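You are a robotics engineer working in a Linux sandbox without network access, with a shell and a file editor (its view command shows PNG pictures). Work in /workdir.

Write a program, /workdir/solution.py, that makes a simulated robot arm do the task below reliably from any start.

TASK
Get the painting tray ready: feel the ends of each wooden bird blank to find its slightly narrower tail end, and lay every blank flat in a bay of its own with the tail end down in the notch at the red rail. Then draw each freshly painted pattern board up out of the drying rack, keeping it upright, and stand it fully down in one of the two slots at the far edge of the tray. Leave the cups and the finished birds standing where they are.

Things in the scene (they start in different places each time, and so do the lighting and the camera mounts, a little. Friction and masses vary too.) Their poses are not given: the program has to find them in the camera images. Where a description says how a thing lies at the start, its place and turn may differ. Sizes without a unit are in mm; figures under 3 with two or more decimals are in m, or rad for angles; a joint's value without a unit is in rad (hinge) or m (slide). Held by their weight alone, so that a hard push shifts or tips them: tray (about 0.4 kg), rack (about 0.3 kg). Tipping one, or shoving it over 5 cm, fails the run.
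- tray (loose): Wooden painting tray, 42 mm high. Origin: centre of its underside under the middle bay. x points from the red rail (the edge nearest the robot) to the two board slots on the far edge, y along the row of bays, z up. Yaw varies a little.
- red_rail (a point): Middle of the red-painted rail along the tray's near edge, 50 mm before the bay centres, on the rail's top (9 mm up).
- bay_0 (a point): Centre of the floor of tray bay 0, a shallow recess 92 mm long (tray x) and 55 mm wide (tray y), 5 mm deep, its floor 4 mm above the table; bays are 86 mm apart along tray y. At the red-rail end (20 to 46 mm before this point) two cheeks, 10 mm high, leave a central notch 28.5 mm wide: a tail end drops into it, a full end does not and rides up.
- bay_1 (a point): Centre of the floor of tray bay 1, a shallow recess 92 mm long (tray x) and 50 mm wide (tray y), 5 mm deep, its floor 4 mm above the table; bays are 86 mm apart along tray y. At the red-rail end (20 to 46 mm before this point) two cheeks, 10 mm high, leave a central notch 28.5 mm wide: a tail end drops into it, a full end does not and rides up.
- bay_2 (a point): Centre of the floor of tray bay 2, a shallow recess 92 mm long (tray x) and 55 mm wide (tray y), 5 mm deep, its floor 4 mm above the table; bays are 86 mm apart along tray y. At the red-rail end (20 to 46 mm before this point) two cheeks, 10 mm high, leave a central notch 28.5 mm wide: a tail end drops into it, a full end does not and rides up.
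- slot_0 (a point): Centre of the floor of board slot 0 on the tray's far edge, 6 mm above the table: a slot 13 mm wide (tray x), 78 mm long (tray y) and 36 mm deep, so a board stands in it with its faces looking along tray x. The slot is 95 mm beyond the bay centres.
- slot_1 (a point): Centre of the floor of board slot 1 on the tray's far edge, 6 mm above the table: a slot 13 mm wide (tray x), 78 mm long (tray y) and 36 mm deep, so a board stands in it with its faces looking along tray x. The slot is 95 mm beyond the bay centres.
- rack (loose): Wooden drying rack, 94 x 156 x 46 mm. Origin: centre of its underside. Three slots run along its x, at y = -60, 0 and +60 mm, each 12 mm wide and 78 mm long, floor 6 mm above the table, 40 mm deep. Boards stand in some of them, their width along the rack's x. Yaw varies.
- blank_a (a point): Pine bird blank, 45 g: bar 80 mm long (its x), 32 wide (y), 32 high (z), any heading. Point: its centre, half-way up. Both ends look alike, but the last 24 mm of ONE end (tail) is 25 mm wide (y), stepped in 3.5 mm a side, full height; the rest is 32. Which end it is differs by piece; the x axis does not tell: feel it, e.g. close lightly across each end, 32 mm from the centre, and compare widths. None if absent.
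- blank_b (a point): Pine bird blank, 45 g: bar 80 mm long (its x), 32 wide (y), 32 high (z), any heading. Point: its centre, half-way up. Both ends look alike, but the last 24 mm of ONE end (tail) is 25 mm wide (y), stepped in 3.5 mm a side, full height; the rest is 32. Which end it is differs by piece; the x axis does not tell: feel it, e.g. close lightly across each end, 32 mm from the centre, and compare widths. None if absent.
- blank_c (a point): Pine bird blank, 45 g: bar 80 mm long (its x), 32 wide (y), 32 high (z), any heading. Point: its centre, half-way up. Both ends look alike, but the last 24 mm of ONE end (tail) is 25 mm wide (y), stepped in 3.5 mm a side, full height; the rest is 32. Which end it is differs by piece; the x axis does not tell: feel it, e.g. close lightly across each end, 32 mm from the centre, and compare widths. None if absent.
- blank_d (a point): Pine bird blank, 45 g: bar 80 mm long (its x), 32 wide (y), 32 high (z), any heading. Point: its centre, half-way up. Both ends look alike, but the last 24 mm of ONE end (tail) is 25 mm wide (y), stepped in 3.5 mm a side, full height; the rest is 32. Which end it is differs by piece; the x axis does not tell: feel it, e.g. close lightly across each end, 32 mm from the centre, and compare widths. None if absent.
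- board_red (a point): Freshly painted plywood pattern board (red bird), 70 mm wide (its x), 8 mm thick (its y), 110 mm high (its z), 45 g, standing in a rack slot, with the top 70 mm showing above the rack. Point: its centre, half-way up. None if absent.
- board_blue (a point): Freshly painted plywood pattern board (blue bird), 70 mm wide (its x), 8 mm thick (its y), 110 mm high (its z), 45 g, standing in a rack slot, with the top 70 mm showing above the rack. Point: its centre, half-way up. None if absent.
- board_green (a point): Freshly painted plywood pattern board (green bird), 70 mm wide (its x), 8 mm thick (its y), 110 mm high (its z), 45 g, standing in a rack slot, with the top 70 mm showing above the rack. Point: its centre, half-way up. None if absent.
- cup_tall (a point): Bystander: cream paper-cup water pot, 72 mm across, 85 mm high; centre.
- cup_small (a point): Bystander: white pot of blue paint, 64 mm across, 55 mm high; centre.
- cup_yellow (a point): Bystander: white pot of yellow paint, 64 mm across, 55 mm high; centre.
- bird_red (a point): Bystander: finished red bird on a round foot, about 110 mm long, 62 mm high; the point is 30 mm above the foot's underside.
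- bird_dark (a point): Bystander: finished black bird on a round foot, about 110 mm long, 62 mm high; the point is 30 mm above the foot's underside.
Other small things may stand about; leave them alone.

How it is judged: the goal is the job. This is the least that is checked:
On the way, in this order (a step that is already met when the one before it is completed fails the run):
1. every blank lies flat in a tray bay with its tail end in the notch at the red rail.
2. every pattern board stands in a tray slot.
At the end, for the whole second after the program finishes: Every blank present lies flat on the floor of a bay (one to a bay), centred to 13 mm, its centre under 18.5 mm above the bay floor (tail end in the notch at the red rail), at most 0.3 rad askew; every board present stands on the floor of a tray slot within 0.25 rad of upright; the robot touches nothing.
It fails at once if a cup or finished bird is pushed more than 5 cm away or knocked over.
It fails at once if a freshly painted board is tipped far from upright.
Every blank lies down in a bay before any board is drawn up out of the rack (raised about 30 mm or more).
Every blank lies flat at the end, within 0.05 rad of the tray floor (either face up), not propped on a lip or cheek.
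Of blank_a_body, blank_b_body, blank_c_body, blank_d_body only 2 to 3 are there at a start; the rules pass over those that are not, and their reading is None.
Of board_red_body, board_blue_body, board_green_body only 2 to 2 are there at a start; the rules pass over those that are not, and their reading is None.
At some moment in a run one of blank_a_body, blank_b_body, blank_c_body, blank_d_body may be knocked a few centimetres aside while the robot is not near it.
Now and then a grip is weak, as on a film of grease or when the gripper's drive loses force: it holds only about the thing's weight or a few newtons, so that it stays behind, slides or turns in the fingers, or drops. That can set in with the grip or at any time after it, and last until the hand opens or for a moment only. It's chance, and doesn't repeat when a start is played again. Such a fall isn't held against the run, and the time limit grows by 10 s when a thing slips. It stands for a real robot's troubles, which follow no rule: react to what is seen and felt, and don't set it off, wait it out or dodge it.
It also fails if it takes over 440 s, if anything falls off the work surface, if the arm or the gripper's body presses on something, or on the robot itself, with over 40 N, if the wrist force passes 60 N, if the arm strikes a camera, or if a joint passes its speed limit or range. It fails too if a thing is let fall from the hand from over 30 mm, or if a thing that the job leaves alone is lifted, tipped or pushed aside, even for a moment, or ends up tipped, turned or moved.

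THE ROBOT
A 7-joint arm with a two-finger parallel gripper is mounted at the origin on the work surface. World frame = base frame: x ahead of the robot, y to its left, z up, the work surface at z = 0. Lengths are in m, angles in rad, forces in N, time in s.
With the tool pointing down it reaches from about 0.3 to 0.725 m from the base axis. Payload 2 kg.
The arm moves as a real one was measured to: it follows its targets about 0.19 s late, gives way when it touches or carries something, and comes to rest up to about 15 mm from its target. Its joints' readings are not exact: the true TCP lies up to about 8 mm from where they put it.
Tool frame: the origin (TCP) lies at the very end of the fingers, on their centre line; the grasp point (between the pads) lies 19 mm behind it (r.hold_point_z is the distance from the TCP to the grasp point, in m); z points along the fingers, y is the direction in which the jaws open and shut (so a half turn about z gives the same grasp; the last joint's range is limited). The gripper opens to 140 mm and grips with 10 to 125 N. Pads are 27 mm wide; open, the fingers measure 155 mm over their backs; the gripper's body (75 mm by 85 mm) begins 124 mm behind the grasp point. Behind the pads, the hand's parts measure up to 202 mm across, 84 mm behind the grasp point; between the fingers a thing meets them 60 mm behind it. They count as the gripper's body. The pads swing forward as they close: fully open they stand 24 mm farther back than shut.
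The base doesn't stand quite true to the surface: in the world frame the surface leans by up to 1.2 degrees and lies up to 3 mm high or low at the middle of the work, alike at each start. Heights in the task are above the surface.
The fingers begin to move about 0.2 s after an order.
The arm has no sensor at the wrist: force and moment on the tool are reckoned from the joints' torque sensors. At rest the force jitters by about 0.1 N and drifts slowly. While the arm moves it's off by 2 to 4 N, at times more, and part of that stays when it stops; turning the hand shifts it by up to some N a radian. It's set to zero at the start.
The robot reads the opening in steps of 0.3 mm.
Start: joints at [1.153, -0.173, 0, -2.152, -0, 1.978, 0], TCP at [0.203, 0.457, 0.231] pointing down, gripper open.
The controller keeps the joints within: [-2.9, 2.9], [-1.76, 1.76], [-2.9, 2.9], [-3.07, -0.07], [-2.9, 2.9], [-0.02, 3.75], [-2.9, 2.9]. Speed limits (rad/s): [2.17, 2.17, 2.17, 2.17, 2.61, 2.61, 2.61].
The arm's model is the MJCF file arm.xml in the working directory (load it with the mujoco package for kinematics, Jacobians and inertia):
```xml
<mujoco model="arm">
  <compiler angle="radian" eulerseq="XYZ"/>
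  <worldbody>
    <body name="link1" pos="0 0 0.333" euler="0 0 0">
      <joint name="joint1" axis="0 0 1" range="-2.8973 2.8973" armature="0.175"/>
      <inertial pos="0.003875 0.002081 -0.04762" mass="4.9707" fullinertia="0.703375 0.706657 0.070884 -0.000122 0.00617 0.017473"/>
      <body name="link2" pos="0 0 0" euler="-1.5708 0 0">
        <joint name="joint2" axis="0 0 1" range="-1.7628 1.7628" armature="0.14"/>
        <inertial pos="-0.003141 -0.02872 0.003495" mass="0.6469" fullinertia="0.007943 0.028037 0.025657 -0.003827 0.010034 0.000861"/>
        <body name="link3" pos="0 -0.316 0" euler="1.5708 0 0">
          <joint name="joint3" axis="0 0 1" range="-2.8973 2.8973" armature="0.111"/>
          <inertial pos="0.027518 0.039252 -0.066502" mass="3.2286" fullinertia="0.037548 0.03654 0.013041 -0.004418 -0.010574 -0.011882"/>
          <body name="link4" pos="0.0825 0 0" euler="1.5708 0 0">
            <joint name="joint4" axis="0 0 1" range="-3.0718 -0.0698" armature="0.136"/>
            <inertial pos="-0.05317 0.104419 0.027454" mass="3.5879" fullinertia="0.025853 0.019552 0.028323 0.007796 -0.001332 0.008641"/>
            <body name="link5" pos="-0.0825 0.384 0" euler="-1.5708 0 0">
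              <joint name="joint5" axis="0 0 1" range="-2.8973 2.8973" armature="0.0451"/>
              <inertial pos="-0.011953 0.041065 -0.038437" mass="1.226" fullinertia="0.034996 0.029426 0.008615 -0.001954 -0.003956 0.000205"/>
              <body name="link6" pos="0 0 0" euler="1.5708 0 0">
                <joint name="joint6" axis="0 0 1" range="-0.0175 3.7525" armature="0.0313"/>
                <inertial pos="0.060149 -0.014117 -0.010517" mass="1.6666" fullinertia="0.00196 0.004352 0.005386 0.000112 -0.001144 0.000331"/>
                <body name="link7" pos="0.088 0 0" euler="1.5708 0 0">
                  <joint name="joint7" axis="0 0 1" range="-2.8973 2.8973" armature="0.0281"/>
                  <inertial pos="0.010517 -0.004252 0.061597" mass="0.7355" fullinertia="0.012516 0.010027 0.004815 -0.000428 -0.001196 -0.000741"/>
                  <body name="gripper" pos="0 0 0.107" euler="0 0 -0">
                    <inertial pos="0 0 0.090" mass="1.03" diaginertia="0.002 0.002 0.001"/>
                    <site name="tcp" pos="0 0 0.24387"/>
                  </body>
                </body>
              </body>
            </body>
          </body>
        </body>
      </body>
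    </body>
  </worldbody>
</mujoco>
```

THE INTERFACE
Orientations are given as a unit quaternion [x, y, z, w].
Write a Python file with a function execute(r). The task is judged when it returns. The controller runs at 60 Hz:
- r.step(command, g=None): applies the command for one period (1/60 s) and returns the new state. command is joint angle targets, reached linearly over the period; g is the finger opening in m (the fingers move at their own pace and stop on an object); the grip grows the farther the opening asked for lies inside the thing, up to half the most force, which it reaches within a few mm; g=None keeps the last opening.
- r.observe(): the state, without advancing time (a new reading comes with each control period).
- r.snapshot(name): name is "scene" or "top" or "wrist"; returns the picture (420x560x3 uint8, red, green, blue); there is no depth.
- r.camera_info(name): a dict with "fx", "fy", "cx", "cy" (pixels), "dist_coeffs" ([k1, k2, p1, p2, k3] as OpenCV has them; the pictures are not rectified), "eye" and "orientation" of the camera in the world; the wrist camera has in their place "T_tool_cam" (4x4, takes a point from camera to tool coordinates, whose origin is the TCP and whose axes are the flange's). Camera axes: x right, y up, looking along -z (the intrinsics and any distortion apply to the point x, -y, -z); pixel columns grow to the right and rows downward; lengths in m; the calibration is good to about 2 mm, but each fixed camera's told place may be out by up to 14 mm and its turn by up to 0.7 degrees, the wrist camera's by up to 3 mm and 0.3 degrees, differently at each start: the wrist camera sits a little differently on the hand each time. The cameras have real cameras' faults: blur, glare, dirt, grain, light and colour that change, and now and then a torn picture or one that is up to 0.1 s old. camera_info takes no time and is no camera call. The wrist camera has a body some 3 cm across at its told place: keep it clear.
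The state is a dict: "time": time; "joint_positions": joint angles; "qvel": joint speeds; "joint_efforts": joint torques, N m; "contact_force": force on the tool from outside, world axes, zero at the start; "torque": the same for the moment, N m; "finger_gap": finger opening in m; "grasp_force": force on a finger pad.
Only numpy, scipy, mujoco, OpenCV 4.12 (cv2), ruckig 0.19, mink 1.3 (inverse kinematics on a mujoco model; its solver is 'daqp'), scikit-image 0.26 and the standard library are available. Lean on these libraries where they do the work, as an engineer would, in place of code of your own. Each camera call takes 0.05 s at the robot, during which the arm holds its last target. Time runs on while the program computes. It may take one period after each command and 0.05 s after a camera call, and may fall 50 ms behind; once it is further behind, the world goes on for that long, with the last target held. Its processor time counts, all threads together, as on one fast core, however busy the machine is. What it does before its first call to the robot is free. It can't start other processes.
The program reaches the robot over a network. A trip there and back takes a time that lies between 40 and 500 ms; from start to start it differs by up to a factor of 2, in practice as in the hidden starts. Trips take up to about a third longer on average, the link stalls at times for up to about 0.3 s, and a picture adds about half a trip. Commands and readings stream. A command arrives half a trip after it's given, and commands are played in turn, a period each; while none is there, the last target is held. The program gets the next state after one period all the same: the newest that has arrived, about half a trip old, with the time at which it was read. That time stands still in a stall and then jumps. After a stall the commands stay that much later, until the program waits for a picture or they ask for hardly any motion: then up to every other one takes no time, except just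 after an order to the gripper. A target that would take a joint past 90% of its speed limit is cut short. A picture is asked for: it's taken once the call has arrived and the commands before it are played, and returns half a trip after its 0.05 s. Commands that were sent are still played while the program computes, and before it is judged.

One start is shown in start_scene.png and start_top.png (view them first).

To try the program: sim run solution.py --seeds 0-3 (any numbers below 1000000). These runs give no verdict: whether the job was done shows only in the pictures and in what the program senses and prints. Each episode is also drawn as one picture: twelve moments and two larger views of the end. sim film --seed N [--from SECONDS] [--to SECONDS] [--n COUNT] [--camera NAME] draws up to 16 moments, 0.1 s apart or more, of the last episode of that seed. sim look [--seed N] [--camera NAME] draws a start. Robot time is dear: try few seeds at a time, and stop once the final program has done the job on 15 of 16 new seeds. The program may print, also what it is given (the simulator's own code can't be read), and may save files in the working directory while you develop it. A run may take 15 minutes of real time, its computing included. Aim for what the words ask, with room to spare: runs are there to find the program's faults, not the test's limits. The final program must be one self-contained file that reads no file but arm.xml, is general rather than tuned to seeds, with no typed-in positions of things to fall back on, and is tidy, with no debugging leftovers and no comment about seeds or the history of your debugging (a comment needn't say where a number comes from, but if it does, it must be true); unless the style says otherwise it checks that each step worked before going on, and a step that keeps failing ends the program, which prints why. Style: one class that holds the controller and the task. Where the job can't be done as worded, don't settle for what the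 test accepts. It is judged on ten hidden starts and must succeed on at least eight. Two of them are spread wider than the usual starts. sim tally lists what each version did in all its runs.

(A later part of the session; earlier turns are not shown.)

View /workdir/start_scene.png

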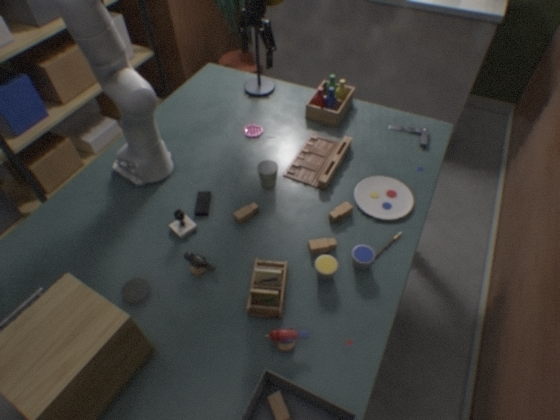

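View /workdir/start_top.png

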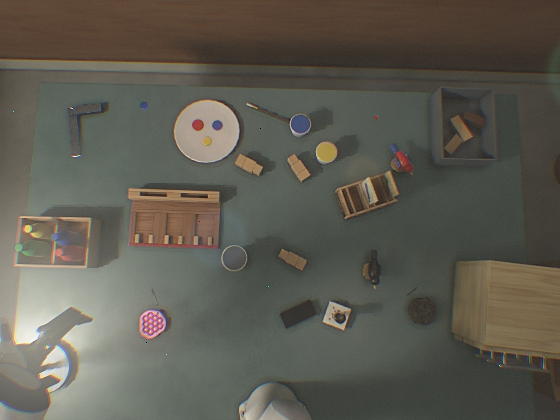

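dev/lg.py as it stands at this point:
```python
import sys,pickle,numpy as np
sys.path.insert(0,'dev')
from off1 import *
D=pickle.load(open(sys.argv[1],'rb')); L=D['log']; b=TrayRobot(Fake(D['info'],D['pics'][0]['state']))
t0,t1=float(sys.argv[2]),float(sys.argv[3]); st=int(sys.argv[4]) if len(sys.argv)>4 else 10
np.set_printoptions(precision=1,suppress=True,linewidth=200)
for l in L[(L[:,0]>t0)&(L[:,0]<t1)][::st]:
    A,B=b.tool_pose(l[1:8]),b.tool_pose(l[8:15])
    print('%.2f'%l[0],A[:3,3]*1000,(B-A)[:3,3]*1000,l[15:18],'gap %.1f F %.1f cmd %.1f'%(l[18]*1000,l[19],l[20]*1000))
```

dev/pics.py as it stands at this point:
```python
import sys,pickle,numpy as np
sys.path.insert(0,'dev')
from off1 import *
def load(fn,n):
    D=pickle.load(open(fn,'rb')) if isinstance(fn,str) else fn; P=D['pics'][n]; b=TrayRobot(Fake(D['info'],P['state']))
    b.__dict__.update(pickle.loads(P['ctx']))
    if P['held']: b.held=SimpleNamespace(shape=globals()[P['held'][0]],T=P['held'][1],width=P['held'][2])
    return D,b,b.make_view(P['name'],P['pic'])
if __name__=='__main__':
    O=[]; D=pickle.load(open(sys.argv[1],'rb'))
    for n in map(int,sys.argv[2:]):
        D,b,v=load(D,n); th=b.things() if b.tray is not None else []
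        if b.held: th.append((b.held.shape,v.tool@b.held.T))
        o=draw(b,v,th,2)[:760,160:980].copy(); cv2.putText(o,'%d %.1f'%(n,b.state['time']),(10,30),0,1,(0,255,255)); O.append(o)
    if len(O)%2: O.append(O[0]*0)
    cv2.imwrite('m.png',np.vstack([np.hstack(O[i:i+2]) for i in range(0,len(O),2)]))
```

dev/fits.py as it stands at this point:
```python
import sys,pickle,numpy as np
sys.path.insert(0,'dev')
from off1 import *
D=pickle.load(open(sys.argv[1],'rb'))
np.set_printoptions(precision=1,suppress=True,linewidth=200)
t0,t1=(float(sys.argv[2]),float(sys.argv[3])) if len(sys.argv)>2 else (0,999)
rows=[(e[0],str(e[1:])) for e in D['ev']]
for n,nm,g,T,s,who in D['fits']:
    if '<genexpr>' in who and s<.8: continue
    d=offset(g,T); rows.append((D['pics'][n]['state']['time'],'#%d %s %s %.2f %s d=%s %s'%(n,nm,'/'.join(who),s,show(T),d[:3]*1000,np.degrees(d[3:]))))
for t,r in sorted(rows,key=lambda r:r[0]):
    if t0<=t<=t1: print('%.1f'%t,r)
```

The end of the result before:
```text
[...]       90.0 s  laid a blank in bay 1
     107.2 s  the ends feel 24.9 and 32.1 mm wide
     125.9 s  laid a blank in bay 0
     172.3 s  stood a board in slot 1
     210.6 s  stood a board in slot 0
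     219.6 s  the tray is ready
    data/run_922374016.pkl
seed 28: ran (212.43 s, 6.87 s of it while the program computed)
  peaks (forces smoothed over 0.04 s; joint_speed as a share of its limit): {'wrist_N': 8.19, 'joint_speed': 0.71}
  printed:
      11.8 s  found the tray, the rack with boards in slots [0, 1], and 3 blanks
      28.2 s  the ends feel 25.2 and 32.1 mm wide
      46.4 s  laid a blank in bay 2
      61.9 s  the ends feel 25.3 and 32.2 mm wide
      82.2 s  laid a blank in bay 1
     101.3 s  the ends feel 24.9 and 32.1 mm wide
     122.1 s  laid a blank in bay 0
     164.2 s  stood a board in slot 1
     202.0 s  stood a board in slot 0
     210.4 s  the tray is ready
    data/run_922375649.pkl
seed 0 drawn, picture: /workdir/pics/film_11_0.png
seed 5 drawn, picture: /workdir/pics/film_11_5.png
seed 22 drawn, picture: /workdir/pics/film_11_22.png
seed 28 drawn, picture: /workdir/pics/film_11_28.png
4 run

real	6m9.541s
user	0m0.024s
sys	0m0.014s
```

```bash
cd /workdir; python dev/fits.py data/run_922382950.pkl 165 250 | cut -c1-190; python dev/fits.py data/run_922367068.pkl 140 160 | cut -c1-190;  python dev/lg.py data/run_922382950.pkl 200 222 30
```

```text
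167.5 #28 BOARD move_board/take_board/grip_board 0.98 [ 528.5 -336.2    7.1   14.7   -1.    -0.3] d=[ 0.3 -1.3 -1.2] [-0.9  0.   0. ]
183.6 #31 BOARD line_up/load_in_place/track_board 0.88 [552.4 317.   60.5  82.2  -0.7   0.1] d=[-0.1  0.1  0.1] [ 0.  -0.1 -0. ]
183.6 #31 TRAY insert_board/line_up/locate 0.85 [449.7 270.8   4.1  -7.7  -2.1   0.3] d=[-1.1 -0.  -1.4] [-0.1  0.1  0.2]
185.3 #32 BOARD line_up/load_in_place/track_board 0.84 [549.5 318.8  59.7  82.3  -0.6   0.2] d=[-0.3  0.1 -0.2] [-0.   0.4 -0. ]
185.3 #32 TRAY insert_board/line_up/locate 0.88 [449.5 270.8   4.   -7.7  -2.2   0.4] d=[-0.1 -0.  -0.1] [ 0.1 -0.  -0. ]
189.1 ('lower', array([ 0.4,  0.2, -0.2, -0.6,  2.2,  0.3]))
192.7 ('stood a board in slot 1',)
192.7 #33 BOARD stand_boards/move_board/board_stands 0.78 [551.4 317.1  20.6  82.6  -1.7   0.7] d=[-0.3  1.7  6.3] [ 0.5 -0.2  0.3]
196.8 #34 hand move_board/take_board/locate 0.80 [ 543.  -396.8    0.5   14.6   -0.3   -0.5] d=[ 1.  -0.6 -0.7] [-0.2 -0.  -0.1]
202.7 #35 BOARD move_board/take_board/grip_board 0.89 [ 543.7 -394.8    6.6   14.6   -1.    -0.4] d=[-0.2 -1.3  0.1] [-1.  -0.   0.1]
206.8 ('the board has slid in the fingers; taking it again',)
209.7 ('lower', array([ 0.1,  0. ,  7.5,  0.6, -0.8,  0.1]))
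212.3 #38 BOARD move_board/regrip_board/grip_board 0.67 [ 539.3 -397.6   29.9   14.8   -1.1   -0.5] d=[ 0.1 -1.4  0.9] [-1.1  0.   0.3]
215.0 #39 BOARD move_board/regrip_board/grip_board 0.73 [ 540.7 -397.7   22.7   14.8   -1.1   -0.9] d=[-0.3 -2.   0.4] [-1.5  0.   0.2]
218.8 ('the board has slid in the fingers; taking it again',)
218.8 #41 BOARD <genexpr>/load_in_place/track_board 0.84 [ 536.2 -398.    29.7   14.8   -8.7    2.7] d=[-0.6 -0.1  0.7] [0.  0.6 0. ]
222.3 ('lower', array([ 0.3,  0.4, -2.7, -1.9,  1.7,  0.1]))
225.0 #42 BOARD move_board/regrip_board/grip_board 0.72 [ 534.9 -395.2   39.8   14.6   -0.8    0.4] d=[-1.9  0.1  5.6] [-0.1 -0.  -0. ]
228.7 ('the board has slid in the fingers; taking it again',)
231.2 ('lower', array([ 0.9,  0.6, -8.4, -3. ,  3. , -0.3]))
234.1 #45 BOARD move_board/regrip_board/grip_board 0.58 [ 537.2 -394.6   18.2   14.6   -1.    -0. ] d=[-0.7  0.   0.1] [-0.6 -0.   0. ]
237.3 #46 BOARD <genexpr>/load_in_place/track_board 0.85 [ 535.2 -398.5   36.5   14.8   -9.1    2.8] d=[-1.1 -0.   2.2] [-0.   0.6  0. ]
237.9 ('the board has slid in the fingers; taking it again',)
237.9 #47 BOARD <genexpr>/load_in_place/track_board 0.85 [ 535.2 -398.5   36.5   14.8   -9.1    2.8] d=[-1.1 -0.   2.3] [-0.   0.6  0. ]
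240.9 ('lower', array([-0.8, -0.2,  7.5,  0.4, -1. ,  0. ]))
243.6 #48 BOARD move_board/regrip_board/grip_board 0.46 [ 541.7 -403.2   41.4   14.1   -1.3   -1.6] d=[ 0.7 -3.2  0.3] [-2.2  0.  -0.5]
247.1 ('the board has slid in the fingers; taking it again',)
249.5 ('lower', array([  1.2,   0.7, -33.3,  -4.1,   2.9,  -0.8]))
144.1 #24 BLANK put_in_bay/line_up/load_in_place 0.79 [437.3 250.9  30.   -3.1   1.    0.6] d=[-1.3 -0.1  1.9] [-0.   1.3  0.1]
144.1 #24 TRAY put_in_bay/line_up/locate 0.93 [442.  336.1   5.   -3.   -1.7   0.9] d=[-0.5 -0.7 -0.5] [0.  0.  0.1]
145.7 #25 BLANK put_in_bay/line_up/load_in_place 0.85 [436.  249.8  29.1  -3.1   0.9   0.5] d=[-1.2 -0.2  1.7] [-0.   1.2  0.1]
145.7 #25 TRAY put_in_bay/line_up/locate 0.94 [441.9 336.1   5.   -3.1  -1.7   0.9] d=[-0.1  0.   0. ] [-0.  -0.1 -0. ]
148.2 ('lower', array([ 0.7, -0.8,  2.7,  2.3,  4.1,  0.3]))
149.0 ('laid a blank in bay 0',)
152.5 #26 TRAY lay_blanks/review_blanks/locate 0.98 [445.4 334.4   6.3  -3.4  -1.7   0.8] d=[-0.3  0.5  1.2] [-0.1  0.1 -0.4]
152.5 #26 BLANK lay_blanks/review_blanks/seated 1.00 [440.7 249.2   7.2  -1.4  -1.9   0.6] d=[ 1.5  0.7 -1.9] [-0.2 -0.2 -0.3]
152.5 #26 BLANK lay_blanks/review_blanks/seated 1.00 [450.5 329.7   8.4  -9.6  -2.5   0.6] d=[ 2.5 -0.2 -2. ] [-0.1 -0.9 -3.9]
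152.5 #26 BLANK lay_blanks/review_blanks/seated 0.96 [450.8 420.9   8.9  -3.   -1.7   0.7] d=[ 1.2  0.7 -2.8] [-0.  -0.1  0.4]
157.8 ('stopped: only 2 blanks could be laid in bays',)
200.02 [ 542.3 -397.2  100. ] [0.1 0.1 0.6] [ 5.6 -4.6 -0.1] gap 33.9 F 0.0 cmd 34.0
200.55 [ 542.3 -397.2   71.6] [ 0.1  0.1 27.3] [ 5.9 -4.3  0.6] gap 33.9 F 0.0 cmd 34.0
201.05 [ 542.3 -397.2   55.6] [ 0.2 -0.2  9.7] [ 5.3 -3.4  0.1] gap 33.9 F 0.0 cmd 34.0
201.54 [ 542.3 -397.2   55.6] [ 0.3 -0.2  0.5] [ 6.  -3.5 -0.2] gap 33.9 F 0.0 cmd 34.0
202.05 [ 542.3 -397.2   55.6] [ 0.3 -0.1  0.4] [ 6.1 -3.4  0.1] gap 33.9 F 0.0 cmd 34.0
203.06 [ 542.3 -397.2   55.6] [ 0.3 -0.1  0.4] [ 6.3 -3.4  0.1] gap 33.9 F 0.0 cmd 2.0
203.57 [ 542.3 -397.2   55.6] [ 0.4 -0.2  0.6] [ 6.2 -3.8 -0.5] gap 7.2 F 60.7 cmd 2.0
204.15 [ 542.3 -397.2   71.6] [  0.4  -0.2 -15.4] [ 6.4 -4.2 -0.4] gap 7.2 F 60.7 cmd 2.0
204.67 [ 542.3 -397.2  106.3] [  0.9  -0.2 -27.1] [ 5.8 -4.4 -1.8] gap 7.2 F 60.7 cmd 2.0
205.16 [ 542.3 -397.2  109. ] [ 0.8 -0.  -1.9] [ 5.3 -5.1 -1.5] gap 7.2 F 60.7 cmd 2.0
207.07 [ 542.3 -397.2  108.7] [ 0.8 -0.  -0.8] [ 5.1 -5.2 -1.9] gap 7.2 F 60.7 cmd 2.0
207.57 [ 542.3 -397.2   96.2] [ 0.5  0.1 11.1] [ 5.1 -4.8 -1.2] gap 7.2 F 60.7 cmd 2.0
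208.07 [ 542.3 -397.2   83. ] [0.3 0.1 9.7] [ 5.8 -4.4  0.2] gap 7.2 F 60.7 cmd 2.0
208.57 [ 542.3 -397.2   82.4] [ 0.2  0.1 -0.4] [ 6.1 -4.2  0.6] gap 7.2 F 60.7 cmd 2.0
209.07 [ 542.5 -397.2   81.9] [ 0.   0.  -0.1] [ 6.3 -4.3  0.8] gap 7.2 F 60.7 cmd 2.0
209.57 [ 542.5 -397.2   81.8] [-0.  0. -0.] [ 6.1 -4.3  0.8] gap 7.2 F 60.7 cmd 2.0
210.05 [ 542.5 -397.2   81.8] [ 0.  0. -0.] [ 6.3 -4.3  0.7] gap 7.2 F 60.7 cmd 20.0
210.57 [ 542.5 -397.2   81.8] [-0.  0. -0.] [ 6.2 -4.4  1.2] gap 19.9 F 0.0 cmd 20.0
211.07 [ 542.3 -397.2   85.4] [ 0.2  0.1 -3.5] [ 6.  -4.3  0.8] gap 19.9 F 0.0 cmd 20.0
211.53 [ 542.3 -397.2   85.4] [ 0.9 -0.2 -0.2] [ 5.8 -4.1 -0.3] gap 19.9 F 0.0 cmd 20.0
212.62 [ 538.7 -398.2   85.3] [ 4.5  0.7 -0. ] [ 5.8 -4.3 -0.3] gap 19.9 F 0.0 cmd 20.0
213.07 [ 537.7 -398.4   85.3] [ 1.8 -0.1 -0.4] [ 5.3 -4.7 -0.3] gap 19.9 F 0.0 cmd 20.0
213.62 [ 537.7 -398.4   85.3] [ 0.9 -0.3 -0.1] [ 5.6 -4.7 -0.1] gap 19.9 F 0.0 cmd 20.0
214.09 [ 537.7 -398.4   85.3] [ 0.5 -0.2 -0.2] [ 5.7 -4.8 -0.4] gap 19.9 F 0.0 cmd 20.0
215.10 [ 537.7 -398.4   85.3] [ 0.1 -0.  -0.1] [ 5.8 -5.  -0.2] gap 19.9 F 0.0 cmd 2.0
215.59 [ 537.7 -398.4   85.3] [ 0.2 -0.  -0.1] [ 5.8 -4.9 -0.3] gap 15.9 F 0.0 cmd 2.0
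216.22 [ 537.7 -398.4   86.3] [ 0.5 -0.3 -0.4] [ 5.4 -4.6 -0.5] gap 5.6 F 62.4 cmd 2.0
216.72 [ 537.7 -398.4  114.1] [  0.1   0.1 -25.7] [ 5.7 -4.4 -1.2] gap 5.6 F 62.4 cmd 2.0
217.21 [ 537.7 -398.4  122.7] [ 0.2  0.3 -5.9] [ 5.6 -4.9 -0.8] gap 5.6 F 62.4 cmd 2.0
218.96 [ 537.7 -398.4  122.7] [ 0.1  0.3 -1.1] [ 4.9 -4.8 -1.2] gap 5.6 F 62.4 cmd 2.0
219.47 [ 537.7 -398.4  113.4] [0.1 0.3 8.2] [ 4.9 -4.9 -1.1] gap 5.6 F 62.4 cmd 2.0
219.96 [ 537.7 -398.4   98.4] [-0.4  0.5 11.5] [ 5.7 -4.  -0.5] gap 5.6 F 62.4 cmd 2.0
220.47 [ 537.7 -398.4   83.4] [-0.4  0.3 13.1] [ 5.8 -4.8 -0.2] gap 5.6 F 62.4 cmd 2.0
220.82 [ 537.7 -398.4   75.8] [-0.6  0.3 10. ] [ 5.8 -4.7  0.7] gap 5.6 F 62.4 cmd 2.0
221.46 [ 537.7 -398.4   75.8] [ 0.3 -0.3  9.6] [ 4.2 -4.1  6.4] gap 5.6 F 63.1 cmd 2.0
221.97 [ 538.1 -398.7   85.3] [ 0.  0. -0.] [ 4.2 -4.   6.4] gap 5.6 F 63.1 cmd 2.0
```

```bash
cd /workdir; python dev/lg.py data/run_922382950.pkl 168 172 60; python dev/pics.py data/run_922382950.pkl 29 35 36 38 40 43; sed -i "s/ and s<.8: continue/ and s<.8 and 'locate_blank' in who: continue/" dev/fits.py;  python dev/fits.py data/run_922382950.pkl 169 230 | grep BOARD| cut -c1-190
```

View /workdir/m.png

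```text
168.01 [ 527.9 -338.4   55.9] [-0.2  0.1  0.7] [ 5.6 -4.2  0.9] gap 33.9 F 0.0 cmd 2.0
169.10 [ 527.9 -338.4   79.8] [ -0.1   0.  -22.9] [ 6.  -3.9 -0.6] gap 7.2 F 60.6 cmd 2.0
170.11 [ 527.9 -338.4  110.1] [-0.1  0.4 -5.2] [ 6.3 -4.9 -1.5] gap 7.2 F 60.6 cmd 2.0
171.74 [ 528.2 -332.1  110.1] [-0.1 -6.  -0.4] [ 7.4 -5.  -1.7] gap 7.2 F 60.6 cmd 2.0
171.3 #29 BOARD <genexpr>/load_in_place/track_board 0.76 [ 530.3 -336.9   57.6   14.7   -0.9    0.6] d=[-0.3  0.2  0.4] [-0.  -0.1 -0. ]
177.7 #30 BOARD <genexpr>/load_in_place/track_board 0.76 [545.4  78.5  15.5  14.7  -1.1   0.7] d=[-0.3  0.2  0.3] [-0.   0.2 -0. ]
183.6 #31 BOARD line_up/load_in_place/track_board 0.88 [552.4 317.   60.5  82.2  -0.7   0.1] d=[-0.1  0.1  0.1] [ 0.  -0.1 -0. ]
185.3 #32 BOARD line_up/load_in_place/track_board 0.84 [549.5 318.8  59.7  82.3  -0.6   0.2] d=[-0.3  0.1 -0.2] [-0.   0.4 -0. ]
192.7 #33 BOARD stand_boards/move_board/board_stands 0.78 [551.4 317.1  20.6  82.6  -1.7   0.7] d=[-0.3  1.7  6.3] [ 0.5 -0.2  0.3]
202.7 #35 BOARD move_board/take_board/grip_board 0.89 [ 543.7 -394.8    6.6   14.6   -1.    -0.4] d=[-0.2 -1.3  0.1] [-1.  -0.   0.1]
206.2 #36 BOARD <genexpr>/load_in_place/track_board 0.54 [ 534.7 -398.9   36.    14.9  -10.     3. ] d=[-1.2  0.  -0.5] [-0. -0. -0.]
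206.8 #37 BOARD <genexpr>/load_in_place/track_board 0.52 [ 534.9 -398.9   36.3   14.9  -10.1    3.1] d=[-1.  -0.  -0.3] [-0.  -0.1 -0. ]
212.3 #38 BOARD move_board/regrip_board/grip_board 0.67 [ 539.3 -397.6   29.9   14.8   -1.1   -0.5] d=[ 0.1 -1.4  0.9] [-1.1  0.   0.3]
215.0 #39 BOARD move_board/regrip_board/grip_board 0.73 [ 540.7 -397.7   22.7   14.8   -1.1   -0.9] d=[-0.3 -2.   0.4] [-1.5  0.   0.2]
218.2 #40 BOARD <genexpr>/load_in_place/track_board 0.80 [ 536.3 -398.    29.7   14.8   -8.7    2.7] d=[-0.5 -0.1  0.7] [0.  0.6 0. ]
218.8 #41 BOARD <genexpr>/load_in_place/track_board 0.84 [ 536.2 -398.    29.7   14.8   -8.7    2.7] d=[-0.6 -0.1  0.7] [0.  0.6 0. ]
225.0 #42 BOARD move_board/regrip_board/grip_board 0.72 [ 534.9 -395.2   39.8   14.6   -0.8    0.4] d=[-1.9  0.1  5.6] [-0.1 -0.  -0. ]
228.1 #43 BOARD <genexpr>/load_in_place/track_board 0.76 [ 530.1 -399.6   18.    14.8   -7.8    2.5] d=[-1.3 -0.1  0.7] [0.  0.9 0. ]
228.7 #44 BOARD <genexpr>/load_in_place/track_board 0.77 [ 530.1 -399.6   17.9   14.8   -7.9    2.5] d=[-1.3 -0.1  0.6] [ 0.   0.9 -0. ]
```

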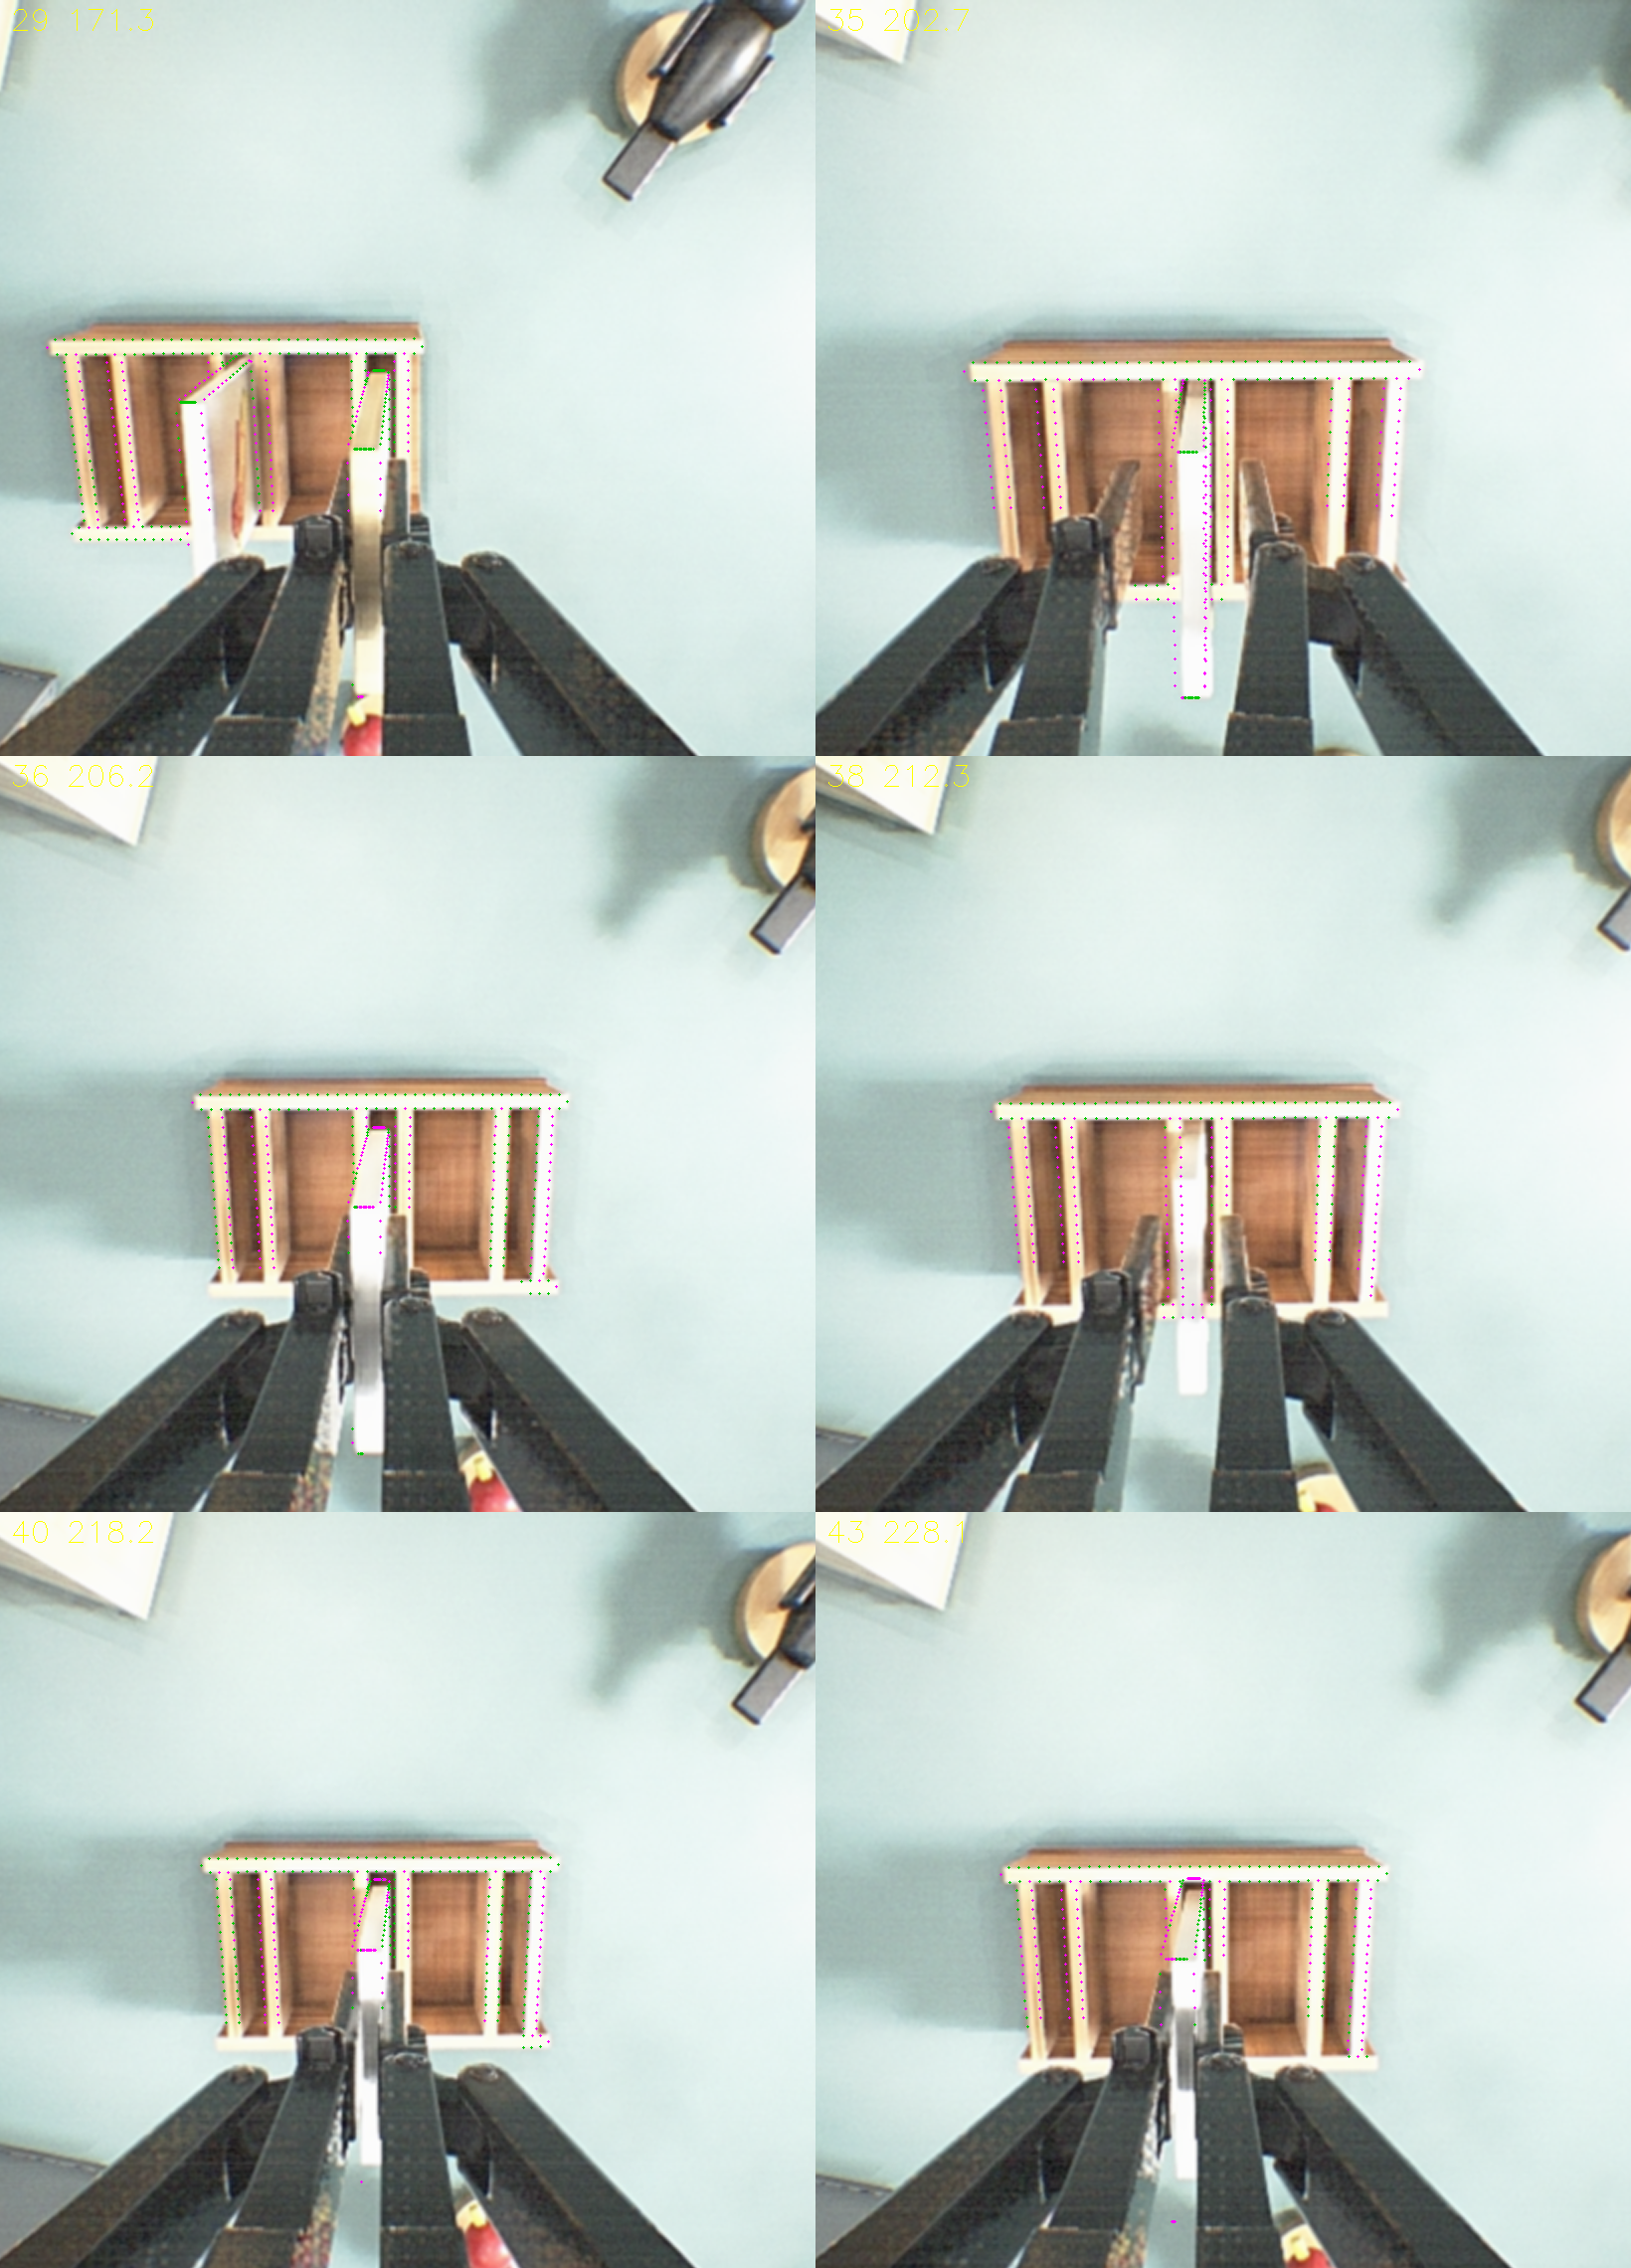

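```bash
cd /workdir; python - <<'E'
import pickle,numpy as np,glob
np.set_printoptions(precision=1,suppress=True,linewidth=200)
for f in sorted(glob.glob('data/run_*.pkl'))[1:]:
    L=pickle.load(open(f,'rb'))['log']; k=(L[:,19]>45)
    e=np.flatnonzero(np.diff(np.r_[0,k,0])).reshape(-1,2); print(f)
    for a,b in e:
        if b-a>40: print('  t %.0f-%.0f'%(L[a,0],L[b-1,0]),'gap',np.unique((L[a+8:b-8,18]*1000).round(1)),'F',np.percentile(L[a+8:b-8,19],[0,100]))
E
python dev/lg.py data/run_922367068.pkl 86.5 90.5 8; python dev/fits.py data/run_922367068.pkl 80 153 | cut -c1-190; python dev/pics.py data/run_922367068.pkl 14 17 24 26
```

View /workdir/m.png

```text
data/run_922291365.pkl
  t 37-59 gap [29.4] F [61.8 62.8]
  t 83-94 gap [29.4] F [62.1 62.2]
  t 119-134 gap [29.4] F [61.8 62.9]
data/run_922343777.pkl
  t 32-46 gap [29.2] F [61.8 62.1]
  t 114-135 gap [29.2] F [61.7 63.7]
  t 154-175 gap [7.2] F [60.6 62.3]
  t 188-213 gap [7.2] F [60.6 62.8]
data/run_922367068.pkl
  t 31-50 gap [29.2] F [61.9 62.8]
  t 70-89 gap [29.2] F [61.9 63.2]
  t 102-111 gap [77.4] F [65.8 67.8]
  t 130-149 gap [29.2] F [61.8 63. ]
data/run_922374016.pkl
  t 35-50 gap [29.4] F [61.8 63. ]
  t 72-90 gap [29.2] F [61.8 62.9]
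  t 111-115 gap [29.2] F [62. 62.]
  t 124-125 gap [29.4] F [62.2 62.5]
  t 146-169 gap [7.2] F [60.6 62.4]
  t 183-207 gap [7.2] F [60.9 61.8]
data/run_922375649.pkl
  t 31-46 gap [29.2] F [61.9 63. ]
  t 65-82 gap [29.2] F [61.9 62.8]
  t 104-122 gap [29.4] F [61.8 64.7]
  t 140-161 gap [7.2] F [60.6 62.1]
  t 174-199 gap [7.2] F [60.6 62.4]
data/run_922382950.pkl
  t 34-55 gap [28.9] F [61.5 62.2]
  t 79-103 gap [28.9] F [61.4 62.5]
  t 130-148 gap [28.9] F [61.6 62.2]
  t 168-190 gap [7.2] F [60.6 64.2]
  t 203-210 gap [7.2] F [60.7 60.7]
  t 216-223 gap [5.6] F [62.4 63.1]
  t 226-232 gap [6.1] F [62.7 63.9]
  t 235-241 gap [6.6] F [61.4 61.4]
  t 244-250 gap [5.6] F [62.4 65.1]
  t 256-262 gap [7.4] F [60.7 60.7]
  t 270-276 gap [5.6] F [62.5 64.2]
86.51 [441.7 336.2  25.6] [-0.7 -0.4 11.2] [ 5.1 -2.1  0.8] gap 29.1 F 62.0 cmd 26.0
86.64 [441.7 336.2  21.7] [-0.6 -0.3 12.2] [ 4.9 -1.9  0.9] gap 29.1 F 62.0 cmd 26.0
86.78 [441.7 336.2  18.6] [-0.6 -0.3 11.8] [ 4.6 -2.2  0.3] gap 29.1 F 62.0 cmd 26.0
86.89 [441.7 336.2  17.5] [-0.6 -0.3  9.5] [ 4.6 -2.3 -0.1] gap 29.1 F 62.0 cmd 26.0
87.04 [441.7 336.2  17.4] [-0.7 -0.4  5. ] [ 5.3 -2.2  0.3] gap 29.1 F 62.0 cmd 26.0
87.17 [441.7 336.2  17.4] [-0.   0.2  4.2] [ 4.8 -2.4  2.3] gap 29.1 F 62.1 cmd 26.0
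87.31 [441.7 336.2  17.4] [0.1 0.3 4.2] [ 4.8 -2.6  2.2] gap 29.1 F 62.1 cmd 26.0
87.44 [441.7 336.2  17.4] [0.1 0.3 4.1] [ 4.8 -2.6  2.4] gap 29.1 F 62.1 cmd 26.0
87.57 [441.7 336.2  17.4] [0.1 0.3 4.1] [ 4.7 -2.6  2.6] gap 29.1 F 62.1 cmd 26.0
87.71 [441.8 336.4  21.1] [-0.   0.   0.5] [ 4.7 -2.6  2.5] gap 29.1 F 62.1 cmd 26.0
87.83 [441.8 336.5  21.6] [ 0. -0. -0.] [ 4.7 -2.6  2.4] gap 29.1 F 62.1 cmd 26.0
87.97 [441.8 336.5  21.6] [ 0. -0. -0.] [ 4.7 -2.5  2.5] gap 29.1 F 62.1 cmd 26.0
88.10 [441.8 336.5  21.6] [ 0. -0.  0.] [ 5.  -2.6  1.5] gap 29.1 F 62.1 cmd 26.0
88.24 [441.8 336.5  21.6] [ 0. -0.  0.] [ 5.  -2.7  1.6] gap 29.1 F 62.1 cmd 40.0
88.38 [441.8 336.5  21.6] [ 0. -0.  0.] [ 4.9 -2.6  1.5] gap 29.1 F 62.1 cmd 40.0
88.51 [441.8 336.5  21.6] [ 0. -0.  0.] [ 4.9 -2.7  1.5] gap 29.1 F 62.1 cmd 40.0
88.63 [441.8 336.5  21.6] [ 0. -0.  0.] [ 4.9 -2.7  1.4] gap 29.1 F 62.1 cmd 40.0
88.77 [441.8 336.5  21.6] [ 0. -0.  0.] [ 5.4 -2.3  0.1] gap 40.0 F 0.0 cmd 40.0
88.90 [441.8 336.5  21.6] [ 0. -0.  0.] [ 5.8 -2.2  0.2] gap 40.0 F 0.0 cmd 40.0
89.10 [441.8 336.5  21.7] [ 0.   0.  -0.1] [ 5.5 -2.4 -0.3] gap 40.0 F 0.0 cmd 40.0
89.24 [441.8 336.5  25.3] [ 0.   0.  -3.7] [ 5.6 -2.2 -0. ] gap 40.0 F 0.0 cmd 40.0
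89.37 [441.8 336.5  38.6] [  0.  -0. -17.] [ 5.8 -2.2  0. ] gap 40.0 F 0.0 cmd 40.0
89.50 [441.8 336.5  63. ] [  0.6   0.4 -39.7] [ 5.4 -2.3 -1. ] gap 40.0 F 0.0 cmd 40.0
89.64 [441.8 336.5  92.9] [  0.3   0.3 -59.6] [ 4.3 -1.8 -2. ] gap 40.0 F 0.0 cmd 40.0
89.75 [441.8 336.5 121.7] [  0.5   0.4 -71.7] [ 4.5 -1.1 -1. ] gap 40.0 F 0.0 cmd 40.0
89.91 [441.8 336.5 142.7] [  0.9   0.7 -59.5] [ 4.2 -2.1 -1.2] gap 40.0 F 0.0 cmd 40.0
90.03 [441.8 336.5 152.1] [  1.    0.8 -42.9] [ 5.1 -1.8 -0.3] gap 40.0 F 0.0 cmd 40.0
90.17 [441.8 336.5 153.8] [  0.8   0.6 -18.3] [ 4.7 -0.9  0.2] gap 40.0 F 0.0 cmd 40.0
90.29 [442.  336.  153.8] [ 0.3  0.7 -4.8] [ 3.5 -0.4 -0.3] gap 40.0 F 0.0 cmd 80.0
90.43 [444.4 331.1 153.8] [-2.4  5.4  0.2] [ 4.3 -0.3 -0.3] gap 40.0 F 0.0 cmd 80.0
83.2 #15 BLANK put_in_bay/line_up/load_in_place 0.77 [444.3 337.1  30.9  -3.2   0.    0.5] d=[0.4 0.1 1.6] [-0.   0.5  0. ]
83.2 #15 TRAY put_in_bay/line_up/locate 0.92 [442.4 336.7   5.6  -3.1  -1.7   0.9] d=[ 0.6 -0.4  0.4] [ 0.1 -0.1 -0.5]
85.6 #16 BLANK put_in_bay/line_up/load_in_place 0.91 [442.8 336.1  31.2  -3.1  -0.    0.5] d=[0.5 0.  1.4] [-0.   0.4  0.1]
85.6 #16 TRAY put_in_bay/line_up/locate 0.90 [442.5 336.7   5.6  -3.2  -1.7   0.9] d=[ 0.1 -0.  -0. ] [ 0.   0.1 -0.1]
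88.2 ('lower', array([ 0.1, -0.3,  2.8,  1.6,  2.5, -0.9]))
89.0 ('laid a blank in bay 1',)
93.9 ('too little room to feel this blank where it lies',)
93.9 #17 BLANK locate_blank/<genexpr>/locate 0.87 [ 688.9 -158.8    0.8  142.8   -0.     0.3] d=[ 0.4 -0.6  1.1] [-0.   0.  -0.2]
96.9 #18 BLANK lay_blank/move_into_the_open/locate 1.00 [ 688.8 -157.3   -0.7  143.    -0.1    0.3] d=[ 0.9 -1.1 -1.5] [0.  0.  0.2]
105.6 #19 BLANK load_stays/<genexpr>/load_in_place 0.94 [ 691.1 -156.2  118.8  143.1   -0.5    0.4] d=[-0.3 -2.1  1.4] [ 0.1  0.2 -0. ]
110.8 ('lower', array([ 1.5,  1. ,  3.7, -1.8,  2. , -0.9]))
115.8 #20 BLANK locate_blank/<genexpr>/locate 0.93 [604.4 -69.5  -0.6 114.   -0.3   0.5] d=[ 1.  -1.  -1.9] [ 0.1  0.  -0.4]
127.2 ('the ends feel 24.9 and 32.1 mm wide',)
129.2 #21 BLANK lay_blank/lay_blank/locate 0.98 [603.5 -67.9   0.1 114.5  -0.4   0.4] d=[0.4 0.1 0.6] [-0.   0.1  0.5]
131.8 #22 BLANK load_stays/<genexpr>/load_in_place 0.95 [603.8 -67.7  13.8 114.   -0.3   0.2] d=[-0.5  0.1  1. ] [0.  0.4 0. ]
136.0 #23 BLANK load_stays/<genexpr>/load_in_place 0.95 [472.1 128.9  15.1 114.   -0.2   0.4] d=[-0.6  0.1  1.1] [0.  0.1 0. ]
144.1 #24 BLANK put_in_bay/line_up/load_in_place 0.79 [437.3 250.9  30.   -3.1   1.    0.6] d=[-1.3 -0.1  1.9] [-0.   1.3  0.1]
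144.1 #24 TRAY put_in_bay/line_up/locate 0.93 [442.  336.1   5.   -3.   -1.7   0.9] d=[-0.5 -0.7 -0.5] [0.  0.  0.1]
145.7 #25 BLANK put_in_bay/line_up/load_in_place 0.85 [436.  249.8  29.1  -3.1   0.9   0.5] d=[-1.2 -0.2  1.7] [-0.   1.2  0.1]
145.7 #25 TRAY put_in_bay/line_up/locate 0.94 [441.9 336.1   5.   -3.1  -1.7   0.9] d=[-0.1  0.   0. ] [-0.  -0.1 -0. ]
148.2 ('lower', array([ 0.7, -0.8,  2.7,  2.3,  4.1,  0.3]))
149.0 ('laid a blank in bay 0',)
152.5 #26 TRAY lay_blanks/review_blanks/locate 0.98 [445.4 334.4   6.3  -3.4  -1.7   0.8] d=[-0.3  0.5  1.2] [-0.1  0.1 -0.4]
152.5 #26 BLANK lay_blanks/review_blanks/seated 1.00 [440.7 249.2   7.2  -1.4  -1.9   0.6] d=[ 1.5  0.7 -1.9] [-0.2 -0.2 -0.3]
152.5 #26 BLANK lay_blanks/review_blanks/seated 1.00 [450.5 329.7   8.4  -9.6  -2.5   0.6] d=[ 2.5 -0.2 -2. ] [-0.1 -0.9 -3.9]
152.5 #26 BLANK lay_blanks/review_blanks/seated 0.96 [450.8 420.9   8.9  -3.   -1.7   0.7] d=[ 1.2  0.7 -2.8] [-0.  -0.1  0.4]
```

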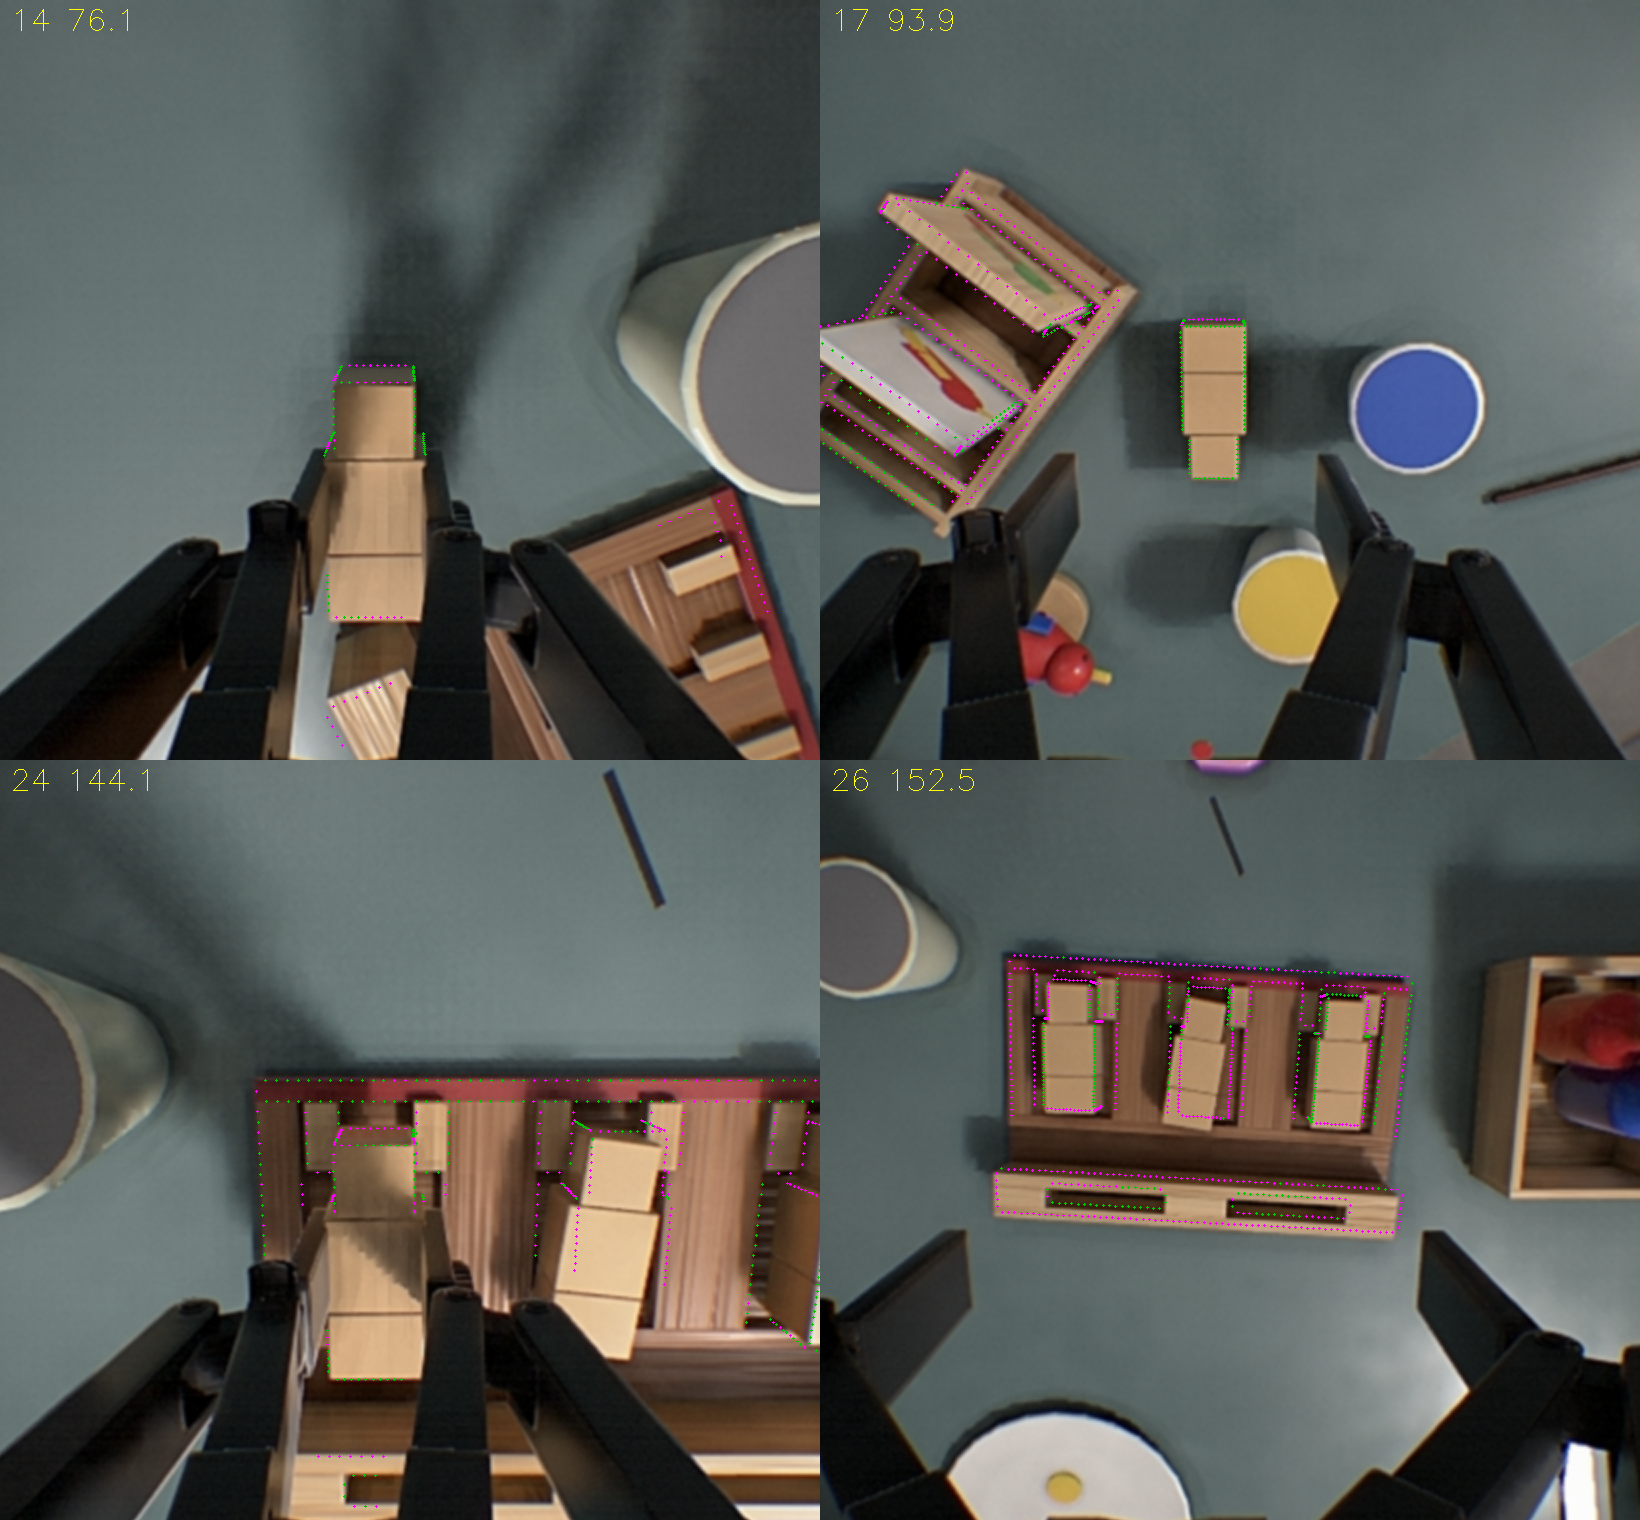

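```bash
cd /workdir; cat > dev/grips.py <<'E'
import pickle,numpy as np,glob,sys
for f in sys.argv[1:] or sorted(glob.glob('data/run_*.pkl')):
    L=pickle.load(open(f,'rb'))['log']; k=np.isin(L[:,20].round(4),(.026,.002,.074))
    e=np.flatnonzero(np.diff(np.r_[0,k,0])).reshape(-1,2); print(f,len(e))
    for a,b in e:
        S=L[a+60:b]
        if len(S) and (S[:,19].min()<50 or np.ptp(S[:,18])>.0004):
            ch=[0]+[i for i in range(1,len(S)) if abs(S[i,19]-S[i-1,19])>1.5 or S[i,18]!=S[i-1,18]]+[len(S)-1]
            print('   ',' '.join('%.1fs:%.1f/%.1fN'%(S[i,0],S[i,18]*1000,S[i,19]) for i in ch[:25]))
E
python dev/grips.py
```

```text
data/run_922268527.pkl 15
data/run_922291365.pkl 4
    154.8s:8.0/6.8N 166.4s:8.0/6.2N
data/run_922343777.pkl 5
    70.0s:31.3/13.0N 90.5s:31.5/13.2N 91.5s:31.5/13.0N
data/run_922367068.pkl 4
data/run_922374016.pkl 5
    111.5s:29.1/62.0N 115.1s:30.2/46.1N 115.2s:31.5/8.6N 115.2s:31.8/7.5N 123.7s:29.4/61.8N 124.9s:29.4/62.2N
data/run_922375649.pkl 5
data/run_922382950.pkl 13
    282.4s:7.7/22.3N 289.4s:7.7/22.2N
    292.9s:7.7/16.1N 293.0s:7.7/16.1N
```

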